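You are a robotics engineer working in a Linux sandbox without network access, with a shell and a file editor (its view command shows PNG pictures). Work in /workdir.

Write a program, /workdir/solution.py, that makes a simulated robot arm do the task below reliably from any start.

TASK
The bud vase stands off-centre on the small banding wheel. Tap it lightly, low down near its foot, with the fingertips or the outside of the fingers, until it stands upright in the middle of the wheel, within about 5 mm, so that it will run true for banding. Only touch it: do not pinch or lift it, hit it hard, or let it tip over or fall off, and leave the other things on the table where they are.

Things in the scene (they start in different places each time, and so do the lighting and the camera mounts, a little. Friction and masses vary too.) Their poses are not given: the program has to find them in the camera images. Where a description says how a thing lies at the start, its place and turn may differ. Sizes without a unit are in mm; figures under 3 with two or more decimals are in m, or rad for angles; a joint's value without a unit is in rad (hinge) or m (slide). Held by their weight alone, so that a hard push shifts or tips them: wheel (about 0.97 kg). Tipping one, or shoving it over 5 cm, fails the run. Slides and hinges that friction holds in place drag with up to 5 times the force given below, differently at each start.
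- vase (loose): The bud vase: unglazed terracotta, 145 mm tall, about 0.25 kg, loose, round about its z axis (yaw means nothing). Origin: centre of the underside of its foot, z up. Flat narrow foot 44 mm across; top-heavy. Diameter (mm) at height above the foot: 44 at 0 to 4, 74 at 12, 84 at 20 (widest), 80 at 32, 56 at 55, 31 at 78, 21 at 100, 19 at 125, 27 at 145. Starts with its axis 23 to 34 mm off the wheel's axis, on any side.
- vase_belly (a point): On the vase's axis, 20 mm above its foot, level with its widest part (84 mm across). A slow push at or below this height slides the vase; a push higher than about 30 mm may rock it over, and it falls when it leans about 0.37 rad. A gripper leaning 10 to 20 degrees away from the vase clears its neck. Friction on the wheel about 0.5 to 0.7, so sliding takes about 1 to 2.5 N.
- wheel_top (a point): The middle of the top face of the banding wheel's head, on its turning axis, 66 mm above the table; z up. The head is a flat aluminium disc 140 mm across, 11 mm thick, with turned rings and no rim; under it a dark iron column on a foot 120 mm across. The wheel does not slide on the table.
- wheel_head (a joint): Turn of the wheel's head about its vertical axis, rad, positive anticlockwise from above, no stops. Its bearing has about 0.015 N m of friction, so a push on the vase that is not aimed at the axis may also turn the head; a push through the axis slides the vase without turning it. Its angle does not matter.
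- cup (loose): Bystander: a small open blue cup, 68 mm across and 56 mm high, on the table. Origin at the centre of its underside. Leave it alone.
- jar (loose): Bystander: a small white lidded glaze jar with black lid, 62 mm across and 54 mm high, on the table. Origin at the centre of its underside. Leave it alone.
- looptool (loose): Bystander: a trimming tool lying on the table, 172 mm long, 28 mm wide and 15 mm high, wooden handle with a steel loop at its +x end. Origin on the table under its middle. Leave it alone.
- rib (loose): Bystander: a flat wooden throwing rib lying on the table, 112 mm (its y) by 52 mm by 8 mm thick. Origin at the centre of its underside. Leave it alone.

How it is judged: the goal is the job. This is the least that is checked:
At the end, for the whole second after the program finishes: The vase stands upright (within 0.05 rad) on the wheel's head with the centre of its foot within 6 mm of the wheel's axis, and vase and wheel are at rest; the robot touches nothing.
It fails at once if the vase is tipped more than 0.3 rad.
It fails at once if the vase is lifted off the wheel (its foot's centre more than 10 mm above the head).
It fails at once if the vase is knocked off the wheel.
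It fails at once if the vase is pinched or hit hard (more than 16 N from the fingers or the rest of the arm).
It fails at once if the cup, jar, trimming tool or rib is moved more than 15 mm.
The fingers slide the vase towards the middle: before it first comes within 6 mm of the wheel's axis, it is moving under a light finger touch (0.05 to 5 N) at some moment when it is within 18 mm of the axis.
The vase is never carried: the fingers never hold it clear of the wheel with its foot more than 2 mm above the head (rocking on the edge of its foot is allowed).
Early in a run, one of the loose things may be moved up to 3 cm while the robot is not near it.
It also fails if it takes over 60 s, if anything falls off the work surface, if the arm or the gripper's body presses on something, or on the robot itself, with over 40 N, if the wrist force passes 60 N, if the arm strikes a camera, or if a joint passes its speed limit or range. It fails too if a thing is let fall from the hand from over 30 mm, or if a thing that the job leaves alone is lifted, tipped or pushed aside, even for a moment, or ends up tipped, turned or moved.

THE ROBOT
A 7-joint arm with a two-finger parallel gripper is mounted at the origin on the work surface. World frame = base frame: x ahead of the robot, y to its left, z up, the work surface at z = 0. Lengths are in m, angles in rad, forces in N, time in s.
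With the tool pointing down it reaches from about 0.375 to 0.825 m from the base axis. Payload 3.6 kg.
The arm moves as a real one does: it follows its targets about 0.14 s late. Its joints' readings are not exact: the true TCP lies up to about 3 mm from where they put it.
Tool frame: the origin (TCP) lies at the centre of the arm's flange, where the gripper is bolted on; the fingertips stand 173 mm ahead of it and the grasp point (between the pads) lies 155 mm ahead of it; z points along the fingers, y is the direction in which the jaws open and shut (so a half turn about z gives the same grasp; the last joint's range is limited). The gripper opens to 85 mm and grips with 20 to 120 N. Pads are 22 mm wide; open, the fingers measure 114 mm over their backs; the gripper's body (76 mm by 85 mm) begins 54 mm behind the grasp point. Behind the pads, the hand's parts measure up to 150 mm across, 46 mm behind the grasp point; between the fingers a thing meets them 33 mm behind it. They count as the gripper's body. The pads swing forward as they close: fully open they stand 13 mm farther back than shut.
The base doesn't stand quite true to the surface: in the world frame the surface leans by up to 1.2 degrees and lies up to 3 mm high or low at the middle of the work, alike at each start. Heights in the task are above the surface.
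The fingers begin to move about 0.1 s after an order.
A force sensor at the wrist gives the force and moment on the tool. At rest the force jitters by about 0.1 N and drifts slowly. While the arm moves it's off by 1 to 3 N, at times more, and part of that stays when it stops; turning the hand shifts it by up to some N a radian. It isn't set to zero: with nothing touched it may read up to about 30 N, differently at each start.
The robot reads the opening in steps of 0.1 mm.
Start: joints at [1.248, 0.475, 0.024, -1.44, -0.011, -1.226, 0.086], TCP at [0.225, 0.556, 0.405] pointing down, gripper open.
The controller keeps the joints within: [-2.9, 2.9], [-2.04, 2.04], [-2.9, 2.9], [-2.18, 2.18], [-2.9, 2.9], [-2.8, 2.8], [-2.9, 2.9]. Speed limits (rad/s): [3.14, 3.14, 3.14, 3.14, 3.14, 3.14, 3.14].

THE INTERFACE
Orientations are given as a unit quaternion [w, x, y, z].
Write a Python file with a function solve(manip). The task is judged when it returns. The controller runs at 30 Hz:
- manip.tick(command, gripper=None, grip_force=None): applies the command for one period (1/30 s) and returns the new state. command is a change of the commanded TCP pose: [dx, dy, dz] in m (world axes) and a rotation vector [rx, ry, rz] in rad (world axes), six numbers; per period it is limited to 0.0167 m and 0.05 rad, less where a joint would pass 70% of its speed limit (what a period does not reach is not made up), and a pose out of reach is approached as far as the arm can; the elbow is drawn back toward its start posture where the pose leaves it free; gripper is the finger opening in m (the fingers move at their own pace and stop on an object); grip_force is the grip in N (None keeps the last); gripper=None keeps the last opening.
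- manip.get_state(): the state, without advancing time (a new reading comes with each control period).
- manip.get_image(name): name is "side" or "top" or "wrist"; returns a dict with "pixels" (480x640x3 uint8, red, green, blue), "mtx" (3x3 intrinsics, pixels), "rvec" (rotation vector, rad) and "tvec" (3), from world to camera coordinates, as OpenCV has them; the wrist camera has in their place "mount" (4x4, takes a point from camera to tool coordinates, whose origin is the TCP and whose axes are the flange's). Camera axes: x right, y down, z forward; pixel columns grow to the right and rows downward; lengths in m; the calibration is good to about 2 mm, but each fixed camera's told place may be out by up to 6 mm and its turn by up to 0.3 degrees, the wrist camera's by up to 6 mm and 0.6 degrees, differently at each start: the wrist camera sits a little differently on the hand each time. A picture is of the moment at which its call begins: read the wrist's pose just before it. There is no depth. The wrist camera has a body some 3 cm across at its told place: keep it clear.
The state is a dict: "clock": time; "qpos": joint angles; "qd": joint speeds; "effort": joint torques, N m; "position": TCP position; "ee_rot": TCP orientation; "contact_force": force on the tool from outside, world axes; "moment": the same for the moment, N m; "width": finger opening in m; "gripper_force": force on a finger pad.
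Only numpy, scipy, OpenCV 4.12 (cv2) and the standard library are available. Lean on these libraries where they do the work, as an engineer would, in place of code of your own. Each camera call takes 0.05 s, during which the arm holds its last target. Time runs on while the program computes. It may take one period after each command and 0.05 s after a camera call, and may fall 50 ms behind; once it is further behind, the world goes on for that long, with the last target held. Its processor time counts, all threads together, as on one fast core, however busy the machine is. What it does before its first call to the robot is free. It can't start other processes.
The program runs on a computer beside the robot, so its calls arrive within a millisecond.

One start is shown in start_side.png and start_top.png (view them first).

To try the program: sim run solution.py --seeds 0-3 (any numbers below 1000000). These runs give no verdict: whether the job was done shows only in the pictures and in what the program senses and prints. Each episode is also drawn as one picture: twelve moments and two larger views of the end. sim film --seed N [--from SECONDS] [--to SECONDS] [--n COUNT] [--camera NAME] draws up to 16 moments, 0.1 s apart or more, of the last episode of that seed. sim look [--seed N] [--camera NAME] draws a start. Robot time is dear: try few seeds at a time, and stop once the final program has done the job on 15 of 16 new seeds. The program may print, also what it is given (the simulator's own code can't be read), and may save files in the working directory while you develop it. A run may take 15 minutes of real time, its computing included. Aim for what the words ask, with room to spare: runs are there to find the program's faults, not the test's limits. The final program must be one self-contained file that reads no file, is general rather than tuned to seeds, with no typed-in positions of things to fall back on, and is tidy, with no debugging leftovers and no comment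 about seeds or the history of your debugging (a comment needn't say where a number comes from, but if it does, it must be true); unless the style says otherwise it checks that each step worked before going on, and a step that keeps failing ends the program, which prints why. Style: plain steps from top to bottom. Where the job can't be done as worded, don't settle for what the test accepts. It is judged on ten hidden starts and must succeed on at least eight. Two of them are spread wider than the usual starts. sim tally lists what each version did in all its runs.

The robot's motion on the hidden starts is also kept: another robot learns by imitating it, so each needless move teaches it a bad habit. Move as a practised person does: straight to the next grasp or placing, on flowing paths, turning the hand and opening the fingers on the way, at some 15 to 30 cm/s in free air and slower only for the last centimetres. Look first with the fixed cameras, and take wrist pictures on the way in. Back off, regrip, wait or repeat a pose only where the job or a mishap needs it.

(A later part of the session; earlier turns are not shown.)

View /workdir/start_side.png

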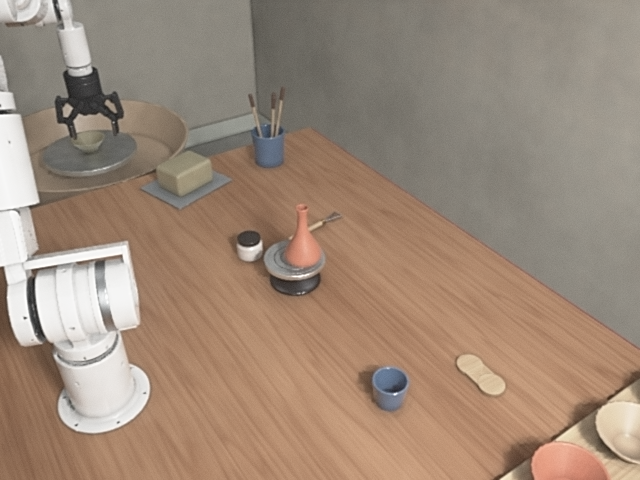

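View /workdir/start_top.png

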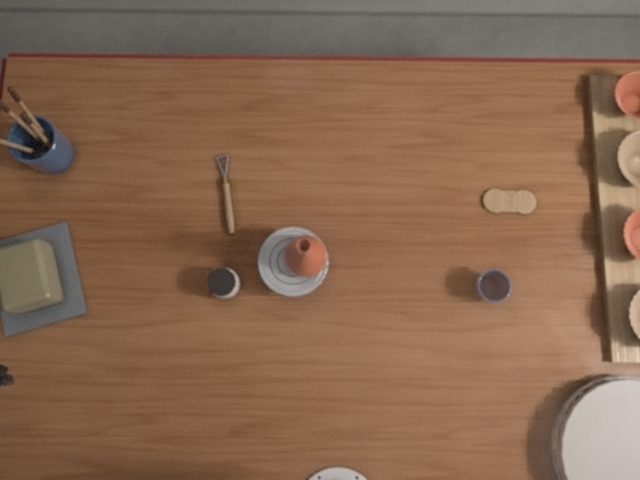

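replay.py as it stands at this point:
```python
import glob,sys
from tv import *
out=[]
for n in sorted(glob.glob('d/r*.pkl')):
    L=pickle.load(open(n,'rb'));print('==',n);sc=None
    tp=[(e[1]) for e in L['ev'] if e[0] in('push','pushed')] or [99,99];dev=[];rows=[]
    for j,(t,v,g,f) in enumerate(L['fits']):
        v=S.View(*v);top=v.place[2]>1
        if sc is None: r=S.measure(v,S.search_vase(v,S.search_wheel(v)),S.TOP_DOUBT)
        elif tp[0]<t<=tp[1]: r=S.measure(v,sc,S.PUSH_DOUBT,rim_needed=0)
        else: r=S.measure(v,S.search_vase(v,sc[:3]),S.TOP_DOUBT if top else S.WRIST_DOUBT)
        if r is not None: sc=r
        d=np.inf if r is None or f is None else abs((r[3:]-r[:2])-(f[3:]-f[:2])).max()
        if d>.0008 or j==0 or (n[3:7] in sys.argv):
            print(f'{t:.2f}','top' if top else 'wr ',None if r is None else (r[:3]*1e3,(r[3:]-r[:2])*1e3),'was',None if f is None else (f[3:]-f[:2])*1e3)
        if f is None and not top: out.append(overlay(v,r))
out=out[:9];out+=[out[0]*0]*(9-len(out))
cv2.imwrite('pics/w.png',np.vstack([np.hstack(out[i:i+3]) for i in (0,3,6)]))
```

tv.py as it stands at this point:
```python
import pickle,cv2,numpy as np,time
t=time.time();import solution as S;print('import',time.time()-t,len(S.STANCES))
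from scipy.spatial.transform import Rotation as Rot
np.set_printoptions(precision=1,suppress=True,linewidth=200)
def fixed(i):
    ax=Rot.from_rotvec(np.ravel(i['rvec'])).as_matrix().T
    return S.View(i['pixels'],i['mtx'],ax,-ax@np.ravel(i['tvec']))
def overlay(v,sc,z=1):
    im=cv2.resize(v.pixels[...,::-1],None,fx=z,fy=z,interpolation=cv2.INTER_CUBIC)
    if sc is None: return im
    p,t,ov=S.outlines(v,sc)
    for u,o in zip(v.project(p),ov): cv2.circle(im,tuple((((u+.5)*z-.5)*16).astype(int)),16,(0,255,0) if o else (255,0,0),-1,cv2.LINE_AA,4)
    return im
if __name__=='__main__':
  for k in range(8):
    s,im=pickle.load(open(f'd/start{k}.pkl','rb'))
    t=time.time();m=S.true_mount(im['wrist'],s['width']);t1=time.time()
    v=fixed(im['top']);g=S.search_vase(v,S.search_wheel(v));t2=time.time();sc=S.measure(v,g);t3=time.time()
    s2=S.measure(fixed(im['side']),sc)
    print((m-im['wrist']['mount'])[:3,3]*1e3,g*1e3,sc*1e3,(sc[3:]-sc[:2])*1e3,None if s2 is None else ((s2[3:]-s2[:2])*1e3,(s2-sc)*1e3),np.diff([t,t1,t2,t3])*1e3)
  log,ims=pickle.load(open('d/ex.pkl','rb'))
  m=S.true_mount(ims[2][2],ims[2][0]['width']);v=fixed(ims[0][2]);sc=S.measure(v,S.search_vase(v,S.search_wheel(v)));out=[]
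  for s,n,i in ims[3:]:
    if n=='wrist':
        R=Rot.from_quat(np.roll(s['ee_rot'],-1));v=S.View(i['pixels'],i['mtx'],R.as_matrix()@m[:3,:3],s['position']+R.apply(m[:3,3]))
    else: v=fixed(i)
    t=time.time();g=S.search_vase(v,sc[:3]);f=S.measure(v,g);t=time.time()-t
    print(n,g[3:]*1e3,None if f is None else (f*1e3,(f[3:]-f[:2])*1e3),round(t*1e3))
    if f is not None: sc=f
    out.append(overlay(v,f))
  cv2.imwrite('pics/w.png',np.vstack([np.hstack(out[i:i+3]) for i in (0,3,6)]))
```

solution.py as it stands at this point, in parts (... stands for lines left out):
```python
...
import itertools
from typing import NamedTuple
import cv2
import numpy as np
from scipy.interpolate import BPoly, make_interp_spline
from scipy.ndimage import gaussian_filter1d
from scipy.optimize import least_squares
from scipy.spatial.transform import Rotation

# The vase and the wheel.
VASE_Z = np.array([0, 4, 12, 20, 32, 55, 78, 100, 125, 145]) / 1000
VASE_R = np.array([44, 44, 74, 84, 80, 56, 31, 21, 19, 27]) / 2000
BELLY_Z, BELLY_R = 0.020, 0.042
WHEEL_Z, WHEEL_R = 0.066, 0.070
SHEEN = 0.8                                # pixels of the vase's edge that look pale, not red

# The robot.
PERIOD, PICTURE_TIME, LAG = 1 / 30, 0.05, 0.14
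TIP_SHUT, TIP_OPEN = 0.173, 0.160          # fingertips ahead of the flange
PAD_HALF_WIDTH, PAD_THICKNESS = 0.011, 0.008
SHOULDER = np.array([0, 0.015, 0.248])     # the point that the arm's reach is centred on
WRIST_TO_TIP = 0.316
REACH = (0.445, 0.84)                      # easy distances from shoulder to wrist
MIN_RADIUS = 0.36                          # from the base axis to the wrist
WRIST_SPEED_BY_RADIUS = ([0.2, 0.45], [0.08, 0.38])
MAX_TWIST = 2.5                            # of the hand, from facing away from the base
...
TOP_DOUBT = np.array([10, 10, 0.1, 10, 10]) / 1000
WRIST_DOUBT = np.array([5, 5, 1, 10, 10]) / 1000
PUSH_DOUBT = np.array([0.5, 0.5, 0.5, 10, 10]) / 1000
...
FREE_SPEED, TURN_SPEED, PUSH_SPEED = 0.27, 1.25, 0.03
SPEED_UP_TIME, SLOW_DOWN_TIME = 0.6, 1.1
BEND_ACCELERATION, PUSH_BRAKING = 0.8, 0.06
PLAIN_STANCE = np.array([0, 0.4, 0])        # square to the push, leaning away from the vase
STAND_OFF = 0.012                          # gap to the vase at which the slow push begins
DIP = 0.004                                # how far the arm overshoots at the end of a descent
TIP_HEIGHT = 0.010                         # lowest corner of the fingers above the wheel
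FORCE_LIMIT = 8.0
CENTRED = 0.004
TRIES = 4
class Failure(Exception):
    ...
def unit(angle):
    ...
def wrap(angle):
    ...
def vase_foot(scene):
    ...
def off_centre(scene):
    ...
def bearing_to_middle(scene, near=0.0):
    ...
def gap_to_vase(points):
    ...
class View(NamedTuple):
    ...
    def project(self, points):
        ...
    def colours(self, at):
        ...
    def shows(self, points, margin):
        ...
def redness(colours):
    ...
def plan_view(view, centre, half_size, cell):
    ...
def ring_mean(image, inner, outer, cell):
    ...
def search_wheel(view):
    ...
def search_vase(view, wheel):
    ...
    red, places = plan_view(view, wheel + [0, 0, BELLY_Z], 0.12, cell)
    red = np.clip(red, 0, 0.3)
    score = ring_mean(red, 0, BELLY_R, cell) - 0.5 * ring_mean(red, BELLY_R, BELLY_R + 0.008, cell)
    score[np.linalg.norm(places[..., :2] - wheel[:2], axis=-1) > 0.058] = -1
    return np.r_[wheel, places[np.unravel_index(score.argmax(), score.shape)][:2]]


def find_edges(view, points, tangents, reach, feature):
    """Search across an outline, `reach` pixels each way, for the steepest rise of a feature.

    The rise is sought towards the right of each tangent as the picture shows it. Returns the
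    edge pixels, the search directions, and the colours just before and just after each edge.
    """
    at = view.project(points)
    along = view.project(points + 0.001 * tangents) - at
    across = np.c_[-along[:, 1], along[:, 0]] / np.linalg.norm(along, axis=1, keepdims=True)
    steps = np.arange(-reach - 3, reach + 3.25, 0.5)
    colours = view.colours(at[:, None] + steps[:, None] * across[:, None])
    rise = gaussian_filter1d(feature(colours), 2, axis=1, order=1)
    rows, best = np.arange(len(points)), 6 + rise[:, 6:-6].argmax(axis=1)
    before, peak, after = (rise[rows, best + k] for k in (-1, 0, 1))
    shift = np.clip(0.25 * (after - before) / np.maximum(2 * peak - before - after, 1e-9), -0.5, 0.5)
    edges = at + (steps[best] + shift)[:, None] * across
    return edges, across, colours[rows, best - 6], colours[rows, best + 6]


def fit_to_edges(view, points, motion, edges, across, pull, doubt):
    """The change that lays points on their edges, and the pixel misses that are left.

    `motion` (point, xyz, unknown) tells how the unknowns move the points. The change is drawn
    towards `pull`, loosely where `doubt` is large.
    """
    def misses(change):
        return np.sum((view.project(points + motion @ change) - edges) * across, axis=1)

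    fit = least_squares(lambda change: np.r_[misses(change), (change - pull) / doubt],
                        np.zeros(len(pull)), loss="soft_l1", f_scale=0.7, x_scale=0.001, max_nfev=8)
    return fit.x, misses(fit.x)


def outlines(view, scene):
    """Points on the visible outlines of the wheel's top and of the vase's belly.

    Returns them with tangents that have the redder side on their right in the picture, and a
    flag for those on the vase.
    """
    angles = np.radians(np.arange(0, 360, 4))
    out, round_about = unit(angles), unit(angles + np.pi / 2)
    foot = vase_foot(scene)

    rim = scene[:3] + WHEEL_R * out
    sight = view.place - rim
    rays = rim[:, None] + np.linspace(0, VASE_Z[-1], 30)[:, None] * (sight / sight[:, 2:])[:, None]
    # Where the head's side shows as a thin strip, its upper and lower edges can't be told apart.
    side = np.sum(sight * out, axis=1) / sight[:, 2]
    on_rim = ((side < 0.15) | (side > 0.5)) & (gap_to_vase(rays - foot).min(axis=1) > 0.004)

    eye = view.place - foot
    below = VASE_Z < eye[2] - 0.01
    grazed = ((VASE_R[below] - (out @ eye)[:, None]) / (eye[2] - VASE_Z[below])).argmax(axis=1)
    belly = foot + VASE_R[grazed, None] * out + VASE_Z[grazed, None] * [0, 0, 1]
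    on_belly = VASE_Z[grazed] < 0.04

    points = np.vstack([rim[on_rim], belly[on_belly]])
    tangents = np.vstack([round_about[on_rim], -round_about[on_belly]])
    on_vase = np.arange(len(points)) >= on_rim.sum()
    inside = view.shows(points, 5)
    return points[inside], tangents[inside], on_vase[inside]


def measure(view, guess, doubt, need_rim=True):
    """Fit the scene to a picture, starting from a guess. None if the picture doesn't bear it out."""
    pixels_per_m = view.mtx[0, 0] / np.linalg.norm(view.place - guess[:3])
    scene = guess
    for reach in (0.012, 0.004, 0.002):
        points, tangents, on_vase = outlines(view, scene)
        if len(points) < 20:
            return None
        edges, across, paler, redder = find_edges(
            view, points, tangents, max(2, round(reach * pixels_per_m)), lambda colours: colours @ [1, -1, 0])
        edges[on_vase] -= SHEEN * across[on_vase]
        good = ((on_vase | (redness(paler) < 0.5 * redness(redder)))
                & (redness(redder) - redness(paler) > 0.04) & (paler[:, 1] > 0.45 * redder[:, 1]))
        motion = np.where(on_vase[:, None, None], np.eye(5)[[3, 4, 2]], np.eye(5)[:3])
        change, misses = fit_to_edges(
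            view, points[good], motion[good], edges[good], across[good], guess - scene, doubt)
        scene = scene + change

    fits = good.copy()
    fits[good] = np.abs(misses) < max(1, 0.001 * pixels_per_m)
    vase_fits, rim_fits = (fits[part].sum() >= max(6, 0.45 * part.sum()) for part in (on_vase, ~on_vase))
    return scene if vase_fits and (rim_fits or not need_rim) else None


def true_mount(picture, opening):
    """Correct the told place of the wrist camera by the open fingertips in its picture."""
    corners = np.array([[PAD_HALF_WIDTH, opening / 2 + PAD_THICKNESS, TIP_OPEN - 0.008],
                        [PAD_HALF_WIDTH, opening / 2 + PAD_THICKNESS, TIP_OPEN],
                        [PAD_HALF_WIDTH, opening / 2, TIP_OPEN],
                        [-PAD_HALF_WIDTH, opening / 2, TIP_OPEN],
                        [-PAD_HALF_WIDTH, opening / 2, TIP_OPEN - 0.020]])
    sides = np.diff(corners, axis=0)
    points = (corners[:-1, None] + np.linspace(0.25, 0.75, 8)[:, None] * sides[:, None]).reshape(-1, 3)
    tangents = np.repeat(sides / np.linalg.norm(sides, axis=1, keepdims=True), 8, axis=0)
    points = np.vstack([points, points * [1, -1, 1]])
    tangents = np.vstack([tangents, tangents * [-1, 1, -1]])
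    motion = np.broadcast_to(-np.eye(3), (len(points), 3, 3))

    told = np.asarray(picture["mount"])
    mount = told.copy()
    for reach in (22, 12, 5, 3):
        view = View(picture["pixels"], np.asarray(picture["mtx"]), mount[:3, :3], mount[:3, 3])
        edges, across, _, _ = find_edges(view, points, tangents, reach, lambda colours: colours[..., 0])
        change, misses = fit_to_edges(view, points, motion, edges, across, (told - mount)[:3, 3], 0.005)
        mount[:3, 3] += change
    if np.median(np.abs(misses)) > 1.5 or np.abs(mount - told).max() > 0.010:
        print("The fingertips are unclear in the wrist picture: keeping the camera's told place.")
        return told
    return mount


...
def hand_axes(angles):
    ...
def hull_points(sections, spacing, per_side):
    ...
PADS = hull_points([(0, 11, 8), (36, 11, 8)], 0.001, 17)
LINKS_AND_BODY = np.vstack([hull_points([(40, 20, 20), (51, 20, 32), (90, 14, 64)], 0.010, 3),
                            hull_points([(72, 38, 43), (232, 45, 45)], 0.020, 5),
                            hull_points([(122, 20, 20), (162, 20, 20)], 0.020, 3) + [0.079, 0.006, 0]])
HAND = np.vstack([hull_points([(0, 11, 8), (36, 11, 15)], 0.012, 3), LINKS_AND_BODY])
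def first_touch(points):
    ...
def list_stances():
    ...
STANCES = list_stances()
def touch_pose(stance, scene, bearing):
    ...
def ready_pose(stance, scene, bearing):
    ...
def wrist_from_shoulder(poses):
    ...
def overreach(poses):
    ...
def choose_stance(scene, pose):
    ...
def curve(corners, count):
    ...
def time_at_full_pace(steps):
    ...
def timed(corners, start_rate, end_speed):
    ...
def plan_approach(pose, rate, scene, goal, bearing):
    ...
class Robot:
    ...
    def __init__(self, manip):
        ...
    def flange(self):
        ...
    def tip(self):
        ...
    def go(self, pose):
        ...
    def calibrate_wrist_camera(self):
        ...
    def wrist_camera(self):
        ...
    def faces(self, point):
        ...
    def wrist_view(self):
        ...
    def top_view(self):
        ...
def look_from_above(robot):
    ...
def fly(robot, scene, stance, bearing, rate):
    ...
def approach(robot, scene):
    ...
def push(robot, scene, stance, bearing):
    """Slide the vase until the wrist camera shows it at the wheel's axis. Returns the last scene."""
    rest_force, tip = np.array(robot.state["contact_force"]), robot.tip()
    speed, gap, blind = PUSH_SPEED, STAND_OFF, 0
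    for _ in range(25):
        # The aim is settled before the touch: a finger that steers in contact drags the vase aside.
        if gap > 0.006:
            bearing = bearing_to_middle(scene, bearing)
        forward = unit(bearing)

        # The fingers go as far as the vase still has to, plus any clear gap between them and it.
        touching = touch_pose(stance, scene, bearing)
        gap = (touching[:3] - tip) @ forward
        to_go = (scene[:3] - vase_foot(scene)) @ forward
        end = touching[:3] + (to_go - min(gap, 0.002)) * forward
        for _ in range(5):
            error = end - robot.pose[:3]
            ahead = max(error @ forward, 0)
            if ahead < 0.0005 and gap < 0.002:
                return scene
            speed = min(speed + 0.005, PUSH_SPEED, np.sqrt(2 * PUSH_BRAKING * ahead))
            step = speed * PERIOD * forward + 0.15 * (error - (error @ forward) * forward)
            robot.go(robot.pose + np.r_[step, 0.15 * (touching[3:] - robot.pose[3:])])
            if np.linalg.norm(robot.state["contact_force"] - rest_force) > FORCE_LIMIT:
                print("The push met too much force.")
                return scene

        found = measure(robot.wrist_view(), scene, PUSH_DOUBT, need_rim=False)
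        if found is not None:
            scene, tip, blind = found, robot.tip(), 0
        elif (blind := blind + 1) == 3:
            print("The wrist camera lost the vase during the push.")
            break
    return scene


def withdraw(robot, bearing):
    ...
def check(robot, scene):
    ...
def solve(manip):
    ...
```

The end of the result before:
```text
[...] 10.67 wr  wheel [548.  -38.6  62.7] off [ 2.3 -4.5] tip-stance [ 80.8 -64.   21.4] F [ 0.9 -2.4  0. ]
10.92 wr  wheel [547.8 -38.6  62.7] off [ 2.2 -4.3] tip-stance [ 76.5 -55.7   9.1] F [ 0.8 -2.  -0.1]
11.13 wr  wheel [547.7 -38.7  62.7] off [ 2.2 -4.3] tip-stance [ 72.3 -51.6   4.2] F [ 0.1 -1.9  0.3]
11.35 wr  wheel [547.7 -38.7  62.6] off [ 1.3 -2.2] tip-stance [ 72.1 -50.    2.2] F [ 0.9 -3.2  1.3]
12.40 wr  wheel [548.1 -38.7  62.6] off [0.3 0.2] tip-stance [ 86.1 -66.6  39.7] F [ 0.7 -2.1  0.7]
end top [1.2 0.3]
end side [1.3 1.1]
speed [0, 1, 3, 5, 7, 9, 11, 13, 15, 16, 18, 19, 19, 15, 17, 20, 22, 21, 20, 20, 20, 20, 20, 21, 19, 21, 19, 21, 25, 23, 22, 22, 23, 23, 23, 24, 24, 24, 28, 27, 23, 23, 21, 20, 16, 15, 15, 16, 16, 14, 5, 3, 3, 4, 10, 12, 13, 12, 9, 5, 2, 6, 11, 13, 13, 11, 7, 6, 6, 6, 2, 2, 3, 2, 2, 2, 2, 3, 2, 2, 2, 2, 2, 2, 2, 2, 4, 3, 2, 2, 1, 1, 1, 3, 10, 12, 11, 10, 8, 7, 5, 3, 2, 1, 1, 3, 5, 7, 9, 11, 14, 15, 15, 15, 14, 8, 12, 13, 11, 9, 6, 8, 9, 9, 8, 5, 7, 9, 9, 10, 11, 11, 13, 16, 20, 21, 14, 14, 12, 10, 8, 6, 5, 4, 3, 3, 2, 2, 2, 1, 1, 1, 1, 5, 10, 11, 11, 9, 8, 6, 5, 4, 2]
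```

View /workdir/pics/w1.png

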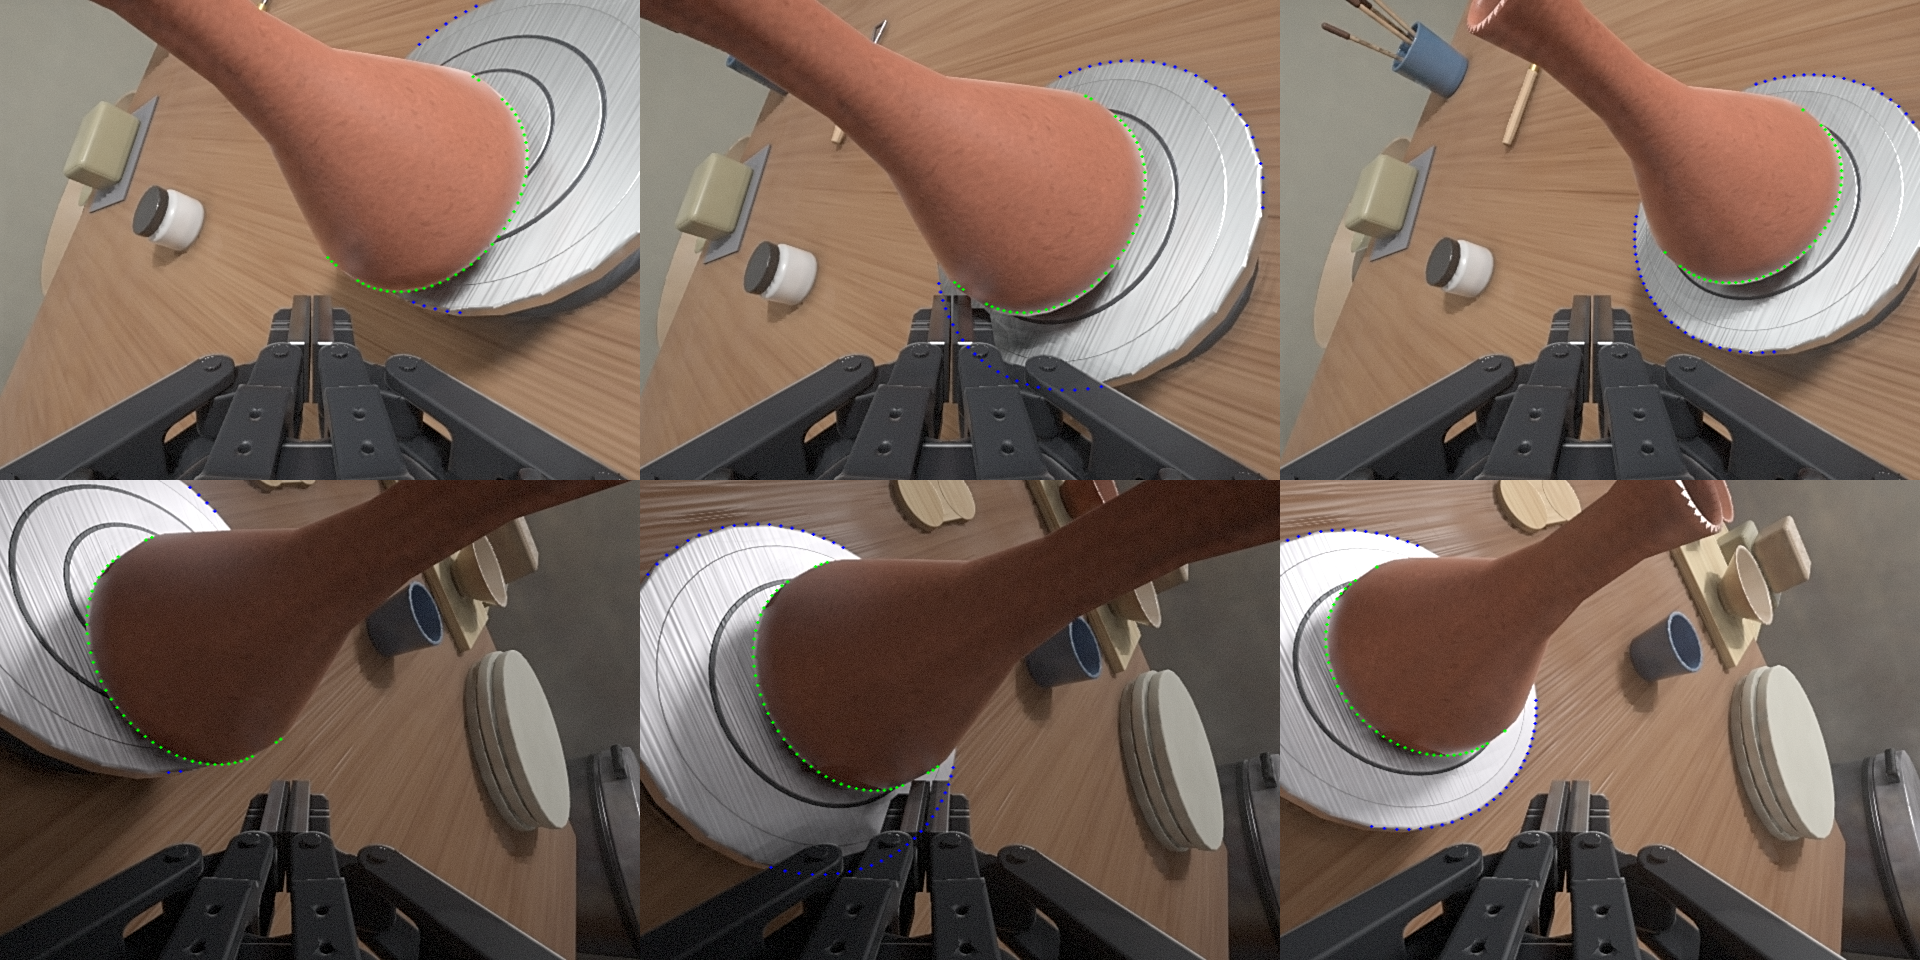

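```bash
cd /workdir; cat > ring.py <<'E'
from tv import *
np.set_printoptions(precision=2)
for n in ('1176','1969','9535','3311','5691','1232'):
    L=pickle.load(open(f'd/r{n}.pkl','rb'))
    for t,v,g,f in L['fits'][3:6]+L['fits'][-1:]:
        v=S.View(*v)
        if f is None or v.place[2]>1: continue
        f=S.measure(v,f,S.WRIST_DOUBT)
        if f is None: continue
        r=np.arange(.015,.072,.0001);o=S.unit(np.radians(np.arange(0,360,2)))
        c=v.colours(v.project(f[:3]+r[None,:,None]*o[:,None]));ok=(S.redness(c)<.05)
        y=(c[...,1]*ok).sum(0)/np.maximum(ok.sum(0),1);y[ok.sum(0)<10]=np.nan
        print(n,round(t,1),[round(1e3*r[k][np.nanargmin(y[k])],1) for k in ((r>.02)&(r<.035),(r>.038)&(r<.05),(r>.055)&(r<.065)) if np.isfinite(y[k]).any()])
E
python3 ring.py
```

```text
import 0.6518211364746094 541
1176 2.9 [np.float64(31.1), np.float64(46.1), np.float64(56.2)]
1176 3.3 [np.float64(31.0), np.float64(46.3), np.float64(60.5)]
1176 3.7 [np.float64(34.4), np.float64(46.7), np.float64(61.1)]
1176 6.8 [np.float64(46.4), np.float64(61.2)]
1969 2.2 [np.float64(32.0), np.float64(47.3), np.float64(61.7)]
1969 2.6 [np.float64(31.1), np.float64(46.4), np.float64(60.1)]
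1969 3.1 [np.float64(32.2), np.float64(47.0), np.float64(61.3)]
1969 5.8 [np.float64(46.5), np.float64(61.2)]
9535 2.7 [np.float64(33.7), np.float64(46.8), np.float64(61.2)]
9535 3.1 [np.float64(32.2), np.float64(46.9), np.float64(65.0)]
9535 3.3 [np.float64(32.2), np.float64(47.0), np.float64(61.3)]
9535 5.8 [np.float64(46.7), np.float64(61.2)]
3311 2.7 [np.float64(31.1), np.float64(46.2), np.float64(60.7)]
3311 3.1 [np.float64(31.2), np.float64(46.5), np.float64(60.9)]
3311 3.5 [np.float64(31.4), np.float64(46.5), np.float64(60.9)]
3311 7.2 [np.float64(46.4), np.float64(61.4)]
5691 3.2 [np.float64(32.0), np.float64(46.7), np.float64(55.1)]
5691 3.6 [np.float64(33.4), np.float64(46.7), np.float64(65.0)]
5691 12.4 [np.float64(46.3), np.float64(61.3)]
1232 3.2 [np.float64(31.5), np.float64(46.8), np.float64(61.2)]
1232 3.6 [np.float64(31.5), np.float64(46.8), np.float64(61.1)]
1232 7.1 [np.float64(46.8), np.float64(61.1)]
```

```bash
cd /workdir; cp solution.py v3.py; python3 - <<'E'
s=open('solution.py').read()
def rep(a,b):
    global s
    assert s.count(a)==1,a
    s=s.replace(a,b)
a=s.index('def find_edges(');b=s.index('def fit_to_edges(')
s=s[:a]+'''def find_edges(view, points, tangents, reach, strength):
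    """Search across an outline, `reach` pixels each way, for where an edge is strongest.

    The search runs towards the right of each tangent as the picture shows it. Returns the edge
    pixels, the search directions, and the colours just before, on and just after each edge.
    """
    at = view.project(points)
    along = view.project(points + 0.001 * tangents) - at
    across = np.c_[-along[:, 1], along[:, 0]] / np.linalg.norm(along, axis=1, keepdims=True)
    steps = np.arange(-reach - 4, reach + 4.25, 0.5)
    colours = view.colours(at[:, None] + steps[:, None] * across[:, None])
    score = strength(colours)
    rows, best = np.arange(len(points)), 8 + score[:, 8:-8].argmax(axis=1)
    before, peak, after = (score[rows, best + k] for k in (-1, 0, 1))
    shift = np.clip(0.25 * (after - before) / np.maximum(2 * peak - before - after, 1e-9), -0.5, 0.5)
    edges = at + (steps[best] + shift)[:, None] * across
    return edges, across, *(colours[rows, best + k] for k in (-7, 0, 7))


def turns_redder(colours):
    return gaussian_filter1d(colours[..., 0] - colours[..., 1], 2, axis=1, order=1)


def turns_brighter(colours):
    return gaussian_filter1d(colours[..., 0], 2, axis=1, order=1)


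def dark_line(colours):
    return gaussian_filter1d(colours[..., 0], 3, axis=1, order=2)


'''+s[b:]
a=s.index('def outlines(');b=s.index('def true_mount(')
s=s[:a]+'''def outlines(view, scene):
    """Points on the visible parts of the wheel's rim, its turned rings and the vase's belly.

    Returns them with their tangents, which have the redder side on their right in the picture,
    and the part that each belongs to.
    """
    angles = np.radians(np.arange(0, 360, 4))
    out, round_about = unit(angles), unit(angles + np.pi / 2)
    foot = vase_foot(scene)

    circles = scene[:3] + np.array([WHEEL_R, *RING_R])[:, None, None] * out
    sight = (view.place - circles) / (view.place[2] - scene[2])
    rays = circles + np.linspace(0, VASE_Z[-1], 30)[:, None, None, None] * sight
    visible = gap_to_vase(rays - foot).min(axis=0) > 0.003
    # Where the head's side shows as a thin strip, its upper and lower edges can't be told apart.
    side = np.sum(sight[0] * out, axis=1)
    visible[0] &= (side < 0.15) | (side > 0.5)

    eye = view.place - foot
    below = VASE_Z < eye[2] - 0.01
    grazed = ((VASE_R[below] - (out @ eye)[:, None]) / (eye[2] - VASE_Z[below])).argmax(axis=1)
    belly = foot + VASE_R[grazed, None] * out + VASE_Z[grazed, None] * [0, 0, 1]

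    points = np.vstack([*circles, belly])
    tangents = np.vstack([round_about, round_about, round_about, -round_about])
    parts = np.repeat(["rim", "ring", "ring", "vase"], len(angles))
    keep = np.r_[visible.ravel(), VASE_Z[grazed] < 0.04] & view.shows(points, 5)
    return points[keep], tangents[keep], parts[keep]


def match_outlines(view, points, tangents, parts, reach):
    """The edge found for each outline point, its search direction, and whether it looks right."""
    edges, across, paler, _, redder = find_edges(view, points, tangents, reach, turns_redder)
    edges[parts == "vase"] -= SHEEN * across[parts == "vase"]
    good = ((redness(redder) - redness(paler) > 0.04) & (paler[:, 1] > 0.45 * redder[:, 1])
            & ((parts == "vase") | (redness(paler) < 0.5 * redness(redder))))

    lines, _, before, middle, after = find_edges(view, points, tangents, reach, dark_line)
    on_ring = parts == "ring"
    edges[on_ring] = lines[on_ring]
    good[on_ring] = (middle[:, 1] < 0.75 * np.minimum(before[:, 1], after[:, 1]))[on_ring]
    return edges, across, good


def measure(view, guess, doubt, need_wheel=True):
    """Fit the scene to a picture, starting from a guess. None if the picture doesn't bear it out."""
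    pixels_per_m = view.mtx[0, 0] / np.linalg.norm(view.place - guess[:3])
    scene = guess
    for reach in (0.012, 0.005, 0.003, 0.002):
        points, tangents, parts = outlines(view, scene)
        if len(points) < 20:
            return None
        edges, across, good = match_outlines(view, points, tangents, parts, max(2, round(reach * pixels_per_m)))
        if reach > np.ptp(RING_R) / 2:
            good &= parts != "ring"
        motion = np.where((parts == "vase")[:, None, None], np.eye(5)[[3, 4, 2]], np.eye(5)[:3])
        change, misses = fit_to_edges(
            view, points[good], motion[good], edges[good], across[good], guess - scene, doubt)
        scene = scene + change

    fitted = parts[good][np.abs(misses) < max(1, 0.001 * pixels_per_m)]
    rim, rings, vase = (np.sum(fitted == part) >= max(6, 0.45 * np.sum(parts == part))
                        for part in ("rim", "ring", "vase"))
    return scene if vase and (rim or rings or not need_wheel) else None


'''+s[b:]
rep("edges, across, _, _ = find_edges(view, points, tangents, reach, lambda colours: colours[..., 0])","edges, across, *_ = find_edges(view, points, tangents, reach, turns_brighter)")
rep("need_rim=False","need_wheel=False")
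rep("SHEEN = 0.8 ","RING_R = (0.0316, 0.0466)                  # the two dark turned rings\nSHEEN = 0.8 ")
open('solution.py','w').write(s)
E
sed -i 's/(0,255,0) if o else (255,0,0)/{"vase":(0,255,0),"rim":(255,0,0),"ring":(0,0,255)}[o]/' tv.py
cat > replay.py <<'E'
import glob,sys
from tv import *
out=[];TM=[]
for n in sorted(glob.glob('d/r*.pkl')):
    if n[3:7]=='5691': continue
    L=pickle.load(open(n,'rb'));sc=None
    b=[e for e in L['ev'] if e[0]=='push'][0][3];B=np.array([S.unit(b),S.unit(b+np.pi/2)])[:,:2]
    tp=[(e[1]) for e in L['ev'] if e[0] in('push','pushed')] or [99,99];row=[];old=[];z=[]
    for j,(t,v,g,f) in enumerate(L['fits']):
        v=S.View(*v);top=v.place[2]>1;t0=time.time()
        if sc is None: r=S.measure(v,S.search_vase(v,S.search_wheel(v)),S.TOP_DOUBT)
        elif tp[0]<t<=tp[1]: r=S.measure(v,sc,S.PUSH_DOUBT,need_wheel=False)
        else: r=S.measure(v,S.search_vase(v,sc[:3]),S.TOP_DOUBT if top else S.WRIST_DOUBT)
        TM.append(time.time()-t0)
        if r is not None: sc=r
        F=lambda r:'     None    ' if r is None else ('T' if top else ' ')+'%5.1f,%4.1f  '%tuple(B@(r[3:]-r[:2])*1e3)
        if top and j: continue
        row.append(F(r));old.append(F(f));z.append('%10.1f   '%(sc[2]*1e3))
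        if n[3:7] in('9554','8908','8355') and (j==len(L['fits'])-1 or abs(t-tp[0])<.3) and not top: out.append(overlay(v,r))
    v=fixed(L['end']['top']);w=np.r_[L['fits'][0][3][:2],.066];top=True
    print(n,'endtop',F(S.measure(v,S.search_vase(v,w),S.TOP_DOUBT)));print(' new',''.join(row));print(' old',''.join(old));print('   z',''.join(z))
print(np.percentile(TM,[50,100]))
out=out[:9];out+=[out[0]*0]*(9-len(out))
cv2.imwrite('pics/w.png',np.vstack([np.hstack(out[i:i+3]) for i in (0,3,6)]))
E
python3 replay.py; python3 -c "
import solution as S,pickle
for k in range(8):
    s,im=pickle.load(open(f'd/start{k}.pkl','rb'));print(((S.true_mount(im['wrist'],s['width'])-im['wrist']['mount'])[:3,3]*1e3).round(1))"
```

View /workdir/pics/w.png

```text
import 0.6589391231536865 541
d/r0924.pkl endtop T -0.3, 0.0  
 new T-24.1, 0.7   -24.7, 0.1   -24.9, 0.1   -25.0, 0.0   -24.9,-0.0   -25.0, 0.0   -25.1, 0.0   -24.7,-0.0   -19.9,-0.1   -15.4,-0.2   -11.0,-0.3    -6.7,-0.4    -2.8,-0.6    -0.9,-0.6     0.0,-0.6     0.6,-0.5  
 old T-23.8, 0.6   -24.8, 0.2   -24.9, 0.2   -24.9,-0.0   -24.9, 0.0   -25.0, 0.0   -25.0, 0.0   -24.7, 0.0   -19.9,-0.1   -15.4,-0.2   -11.0,-0.3    -6.8,-0.4    -2.8,-0.4    -0.9,-0.5    -0.2,-0.5     0.4,-0.6  
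   z       66.0         63.9         63.8         63.8         63.7         63.7         63.7         63.7         63.7         63.5         63.6         63.5         63.5         63.5         63.5         63.3   
d/r1176.pkl endtop T  0.8,-1.3  
 new T-24.9,-0.3   -25.4,-0.4   -25.3,-0.2   -25.6,-0.0   -25.9,-0.0   -25.8,-0.1   -25.5,-0.2   -21.7,-0.3   -16.7,-0.4   -11.0,-0.5    -5.8,-0.7    -1.9,-0.6     1.0,-0.9  
 old T-24.8,-0.3   -25.7,-0.3   -25.3,-0.1   -25.6,-0.0   -25.8,-0.1   -25.9,-0.1   -25.4,-0.2   -21.6,-0.3   -16.6,-0.4   -11.0,-0.5    -5.8,-0.7    -1.8,-0.6     1.1,-0.9  
   z       66.0         64.4         62.4         62.1         63.5         63.9         63.9         63.8         63.8         63.7         63.7         63.7         63.4   
d/r1232.pkl endtop T -1.9, 1.4  
 new T-26.3, 1.2   -26.8, 0.0   -26.9, 0.3   -27.2, 0.0   -27.3, 0.0   -27.4, 0.1   -27.4, 0.0   -25.4, 0.0   -20.3, 0.2   -15.0, 0.4    -9.6, 0.5    -5.0, 0.6    -0.6, 0.6  
 old T-26.2, 1.1   -26.9,-0.4   -26.9, 0.3   -27.3,-0.0   -27.3,-0.1   -27.4,-0.0   -27.3,-0.1   -25.3,-0.1   -20.3, 0.2   -14.9, 0.3    -9.6, 0.6    -5.0, 0.6    -0.8, 0.6  
   z       66.0         63.4         63.7         62.5         62.6         62.6         62.4         62.3         62.3         62.2         62.1         62.0         62.2   
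d/r1321.pkl endtop T  0.8, 1.2  
 new T-24.6,-0.3   -24.6,-0.2   -25.1, 0.2   -25.4, 0.1   -25.5, 0.1   -25.5, 0.1   -25.5,-0.0   -22.1, 0.5   -16.6, 0.6   -11.0, 0.8    -5.6, 1.0    -1.3, 1.3     1.2, 2.4  
 old T-24.2,-0.2   -24.5,-0.4   -25.0, 0.2   -25.3,-0.0   -25.5,-0.0   -25.4,-0.1   -25.4,-0.1   -22.0, 0.4   -16.6, 0.6   -10.9, 0.7    -5.5, 1.0    -1.3, 1.3     1.3, 2.3  
   z       66.0         62.6         61.9         62.2         62.4         62.3         62.2         62.2         62.1         62.0         62.0         62.1         61.7   
d/r1885.pkl endtop T -1.3,-3.1  
 new T-28.6,-0.8   -28.4, 0.2   -28.2,-0.0   -28.4, 0.2   -28.3, 0.0   -28.1,-0.1   -28.3,-0.1   -28.2,-0.1   -26.5,-0.2   -22.6,-0.6   -18.4,-1.0   -14.1,-1.3    -9.7,-1.7    -5.5,-2.0    -2.0,-2.5    -0.0,-2.8    -1.3,-2.7  
 old T-28.1,-0.7   -28.3, 0.1   -27.9,-0.1   -28.1, 0.3   -28.0, 0.0   -27.9,-0.1   -28.0,-0.1   -28.1, 0.0   -26.1,-0.3   -22.6,-0.5   -18.3,-1.0   -14.0,-1.4    -9.7,-1.7    -5.6,-2.0    -2.0,-2.5    -0.0,-2.8    -1.2,-2.6  
   z       66.0         65.8         64.7         63.8         65.0         65.2         65.1         65.0         64.8         64.9         64.9         64.8         64.8         64.8         64.7         64.7         64.5   
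d/r1969.pkl endtop T  1.8,-0.2  
 new T-24.1,-0.3   -26.5,-1.4   -25.7,-0.1   -26.2, 0.0   -26.1,-0.1   -26.2,-0.1   -26.3,-0.1   -21.3,-0.2   -16.2,-0.3   -11.2,-0.4    -6.3,-0.5    -2.1,-0.4     0.4,-0.0  
 old T-23.9,-0.2   -26.5,-1.9   -25.8, 0.0   -26.0,-0.0   -25.9,-0.1   -26.3,-0.0   -26.2,-0.2   -21.3,-0.2   -16.2,-0.4   -11.3,-0.4    -6.3,-0.4    -2.2,-0.4     0.4,-0.0  
   z       66.0         59.6         61.0         60.3         60.6         60.7         60.7         60.7         60.7         60.6         60.4         60.4         60.5   
d/r2089.pkl endtop      None    
 new T-32.4,-0.1   -31.6, 0.8   -31.6,-0.2   -32.1, 0.3   -32.3, 0.2   -32.5, 0.2   -32.4, 0.1   -32.4, 0.1   -28.0, 0.6   -22.8, 1.0   -17.8, 1.1   -12.6, 1.1    -7.4, 1.1    -3.1, 1.1    -0.4, 1.0  
 old T-22.3,-28.1   -31.8, 1.1       None     -32.1, 0.0   -32.6,-1.0   -32.2,-0.7   -32.2,-0.9   -32.0,-0.7   -27.6, 0.2   -22.6, 0.7   -17.7, 0.8   -12.5, 0.8    -7.4, 0.9    -3.1, 0.8    -0.4, 0.7  
   z       66.0         61.3         60.3         59.5         59.6         60.2         60.3         60.2         60.5         60.6         60.3         60.3         60.5         60.4         59.7   
d/r3311.pkl endtop T  1.1, 0.5  
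 new T-27.2,-0.5   -28.1, 0.3   -28.1, 0.1   -28.1, 0.1   -28.0, 0.2   -28.1,-0.1   -28.0,-0.3   -28.2,-0.2   -24.6,-0.0   -20.2, 0.1   -15.7, 0.2   -11.5, 0.3    -6.9, 0.5    -2.6, 0.8     1.4, 0.7  
 old T-19.4,27.7   -28.4,-0.0   -28.2, 0.3   -28.2, 0.1   -27.7, 0.2   -28.0,-0.1   -27.9,-0.3   -28.1,-0.3   -24.6,-0.1   -20.1, 0.1   -15.6, 0.2   -11.4, 0.3    -7.0, 0.5    -2.6, 0.8     1.6, 0.7  
   z       66.0         64.2         63.8         63.0         62.8         63.1         63.2         63.3         63.2         63.1         63.1         63.0         63.1         63.0         62.7   
d/r3837.pkl endtop T  0.6, 2.0  
 new T-29.2, 1.6   -28.7, 0.1   -28.5, 0.3   -28.5, 0.4   -28.5, 0.4   -28.5, 0.4   -27.3, 0.5   -21.9, 0.9   -16.7, 1.3   -11.5, 1.8    -6.3, 1.9    -2.6, 2.2     1.6, 2.6  
 old T-28.4, 1.1   -26.6, 0.3   -28.6, 0.0       None         None     -29.1, 0.3   -27.7, 0.3   -22.1, 0.7   -17.0, 1.3   -11.5, 1.5    -6.4, 1.7    -2.7, 2.0     1.6, 2.4  
   z       66.0         67.3         65.8         66.0         66.0         65.9         65.9         65.8         65.3         65.2         65.3         65.2         65.0   
d/r8355.pkl endtop T -0.3,-0.1  
 new T-25.2, 0.7   -26.2,-1.0   -26.1,-0.4   -26.1, 0.6   -26.5, 0.7   -26.4, 0.6   -26.5, 0.6   -26.2, 0.6   -21.1, 0.8   -16.8, 0.9   -11.8, 0.4    -6.2, 0.0    -2.2,-0.2    -0.2,-0.4  
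 old T-25.2, 0.7   -26.0,-0.2   -26.1, 0.0       None         None     -26.1, 1.6   -26.3, 1.4   -26.1, 0.7   -21.1, 1.0   -16.7, 1.0   -11.7, 0.5    -6.3,-0.0    -2.3,-0.3    -0.0,-0.0  
   z       66.0         62.6         62.6         63.1         63.2         63.2         63.0         62.9         62.8         62.6         62.3         62.1         62.0         62.2   
d/r8908.pkl endtop T  0.6, 0.4  
 new T-29.3, 0.1   -29.1,-1.3   -29.5, 0.1   -29.7,-0.0   -29.7,-0.3   -29.8,-0.2   -29.8,-0.1   -24.9,-0.0   -20.0, 0.0   -15.0, 0.0    -9.9,-0.1    -4.8, 0.1    -1.3, 0.2    -0.2, 0.1  
 old T-29.2,-0.0   -29.1,-1.2   -30.0,-0.5   -30.1,-0.3   -30.4,-0.3   -30.4,-0.2   -30.4,-0.1   -25.1, 0.2   -19.9, 0.9   -14.7, 1.1    -9.8, 0.9    -4.7, 0.7    -1.0, 0.7    -0.0, 0.6  
   z       66.0         65.3         66.8         67.3         67.0         66.8         66.8         66.6         66.1         65.7         65.6         65.8         65.7         65.6   
d/r9496.pkl endtop T -1.3,-2.1  
 new T-30.6,-1.4   -31.3,-1.5   -31.9,-0.9   -32.1,-0.9   -31.9,-0.9   -31.9,-0.9   -28.2,-0.8   -21.6,-0.9   -16.6,-0.9   -11.7,-1.1    -6.8,-1.1    -2.5,-1.0    -1.2,-1.5  
 old T-30.4,-1.3   -31.2,-1.8   -31.4, 0.0   -31.4, 0.2   -31.4, 0.2   -31.5, 0.2   -27.9, 0.3   -21.4,-0.2   -16.4,-0.3   -11.5,-0.4    -6.7,-0.5    -2.2,-0.4    -1.0,-1.2  
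   z       66.0         60.9         59.7         61.3         61.5         61.6         61.9         62.3         62.2         62.2         62.2         62.4         62.0   
d/r9535.pkl endtop T  0.7, 0.1  
 new T-28.6,-0.5   -29.9,-0.4   -29.8,-0.0   -29.7,-0.0   -29.6, 0.1   -29.7, 0.0   -25.9, 0.3   -20.6, 0.5   -14.7, 0.4    -9.6, 0.6    -5.0, 0.7    -1.4, 0.8     0.7, 0.6  
 old T-28.5,-0.8   -29.9,-0.5   -29.7,-0.0   -29.5, 0.1   -29.4, 0.2   -29.5, 0.0   -25.8, 0.3   -20.6, 0.4   -14.6, 0.4    -9.6, 0.5    -5.1, 0.7    -1.5, 0.7     0.7, 0.6  
   z       66.0         64.4         63.8         63.7         63.7         63.6         63.6         63.5         63.5         63.5         63.4         63.4         63.2   
d/r9554.pkl endtop T -1.1,-4.5  
 new T-28.4, 0.1   -29.0, 0.3   -29.3, 0.5   -29.0, 0.4   -28.9, 0.4   -28.6, 0.5   -24.0,-0.1   -20.5,-0.3   -14.2,-0.9    -8.7,-1.8    -4.0,-2.5    -0.8,-3.2  
 old T-28.4, 0.0   -28.6, 1.5   -28.2, 2.2   -29.4, 4.0   -29.9, 4.7   -28.3, 1.9   -23.4, 1.2   -19.7, 1.0   -13.7,-0.0    -8.2,-1.1    -3.3,-1.9    -0.7,-2.7  
   z       66.0         62.9         63.4         64.3         64.5         64.4         64.4         64.5         64.4         64.4         64.4         64.0   
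[0. 0.]
[ 6.2 -1.1 -0.5]
[ 1.4 -0.5  2.8]
[4.3 3.8 1.1]
[ 5.1 -2.2  2.1]
[ 1.9 -2.2  4.5]
[ 0.9 -0.4 -4.6]
[-2.4 -1.7 -2.5]
[2.  1.3 1.5]
```

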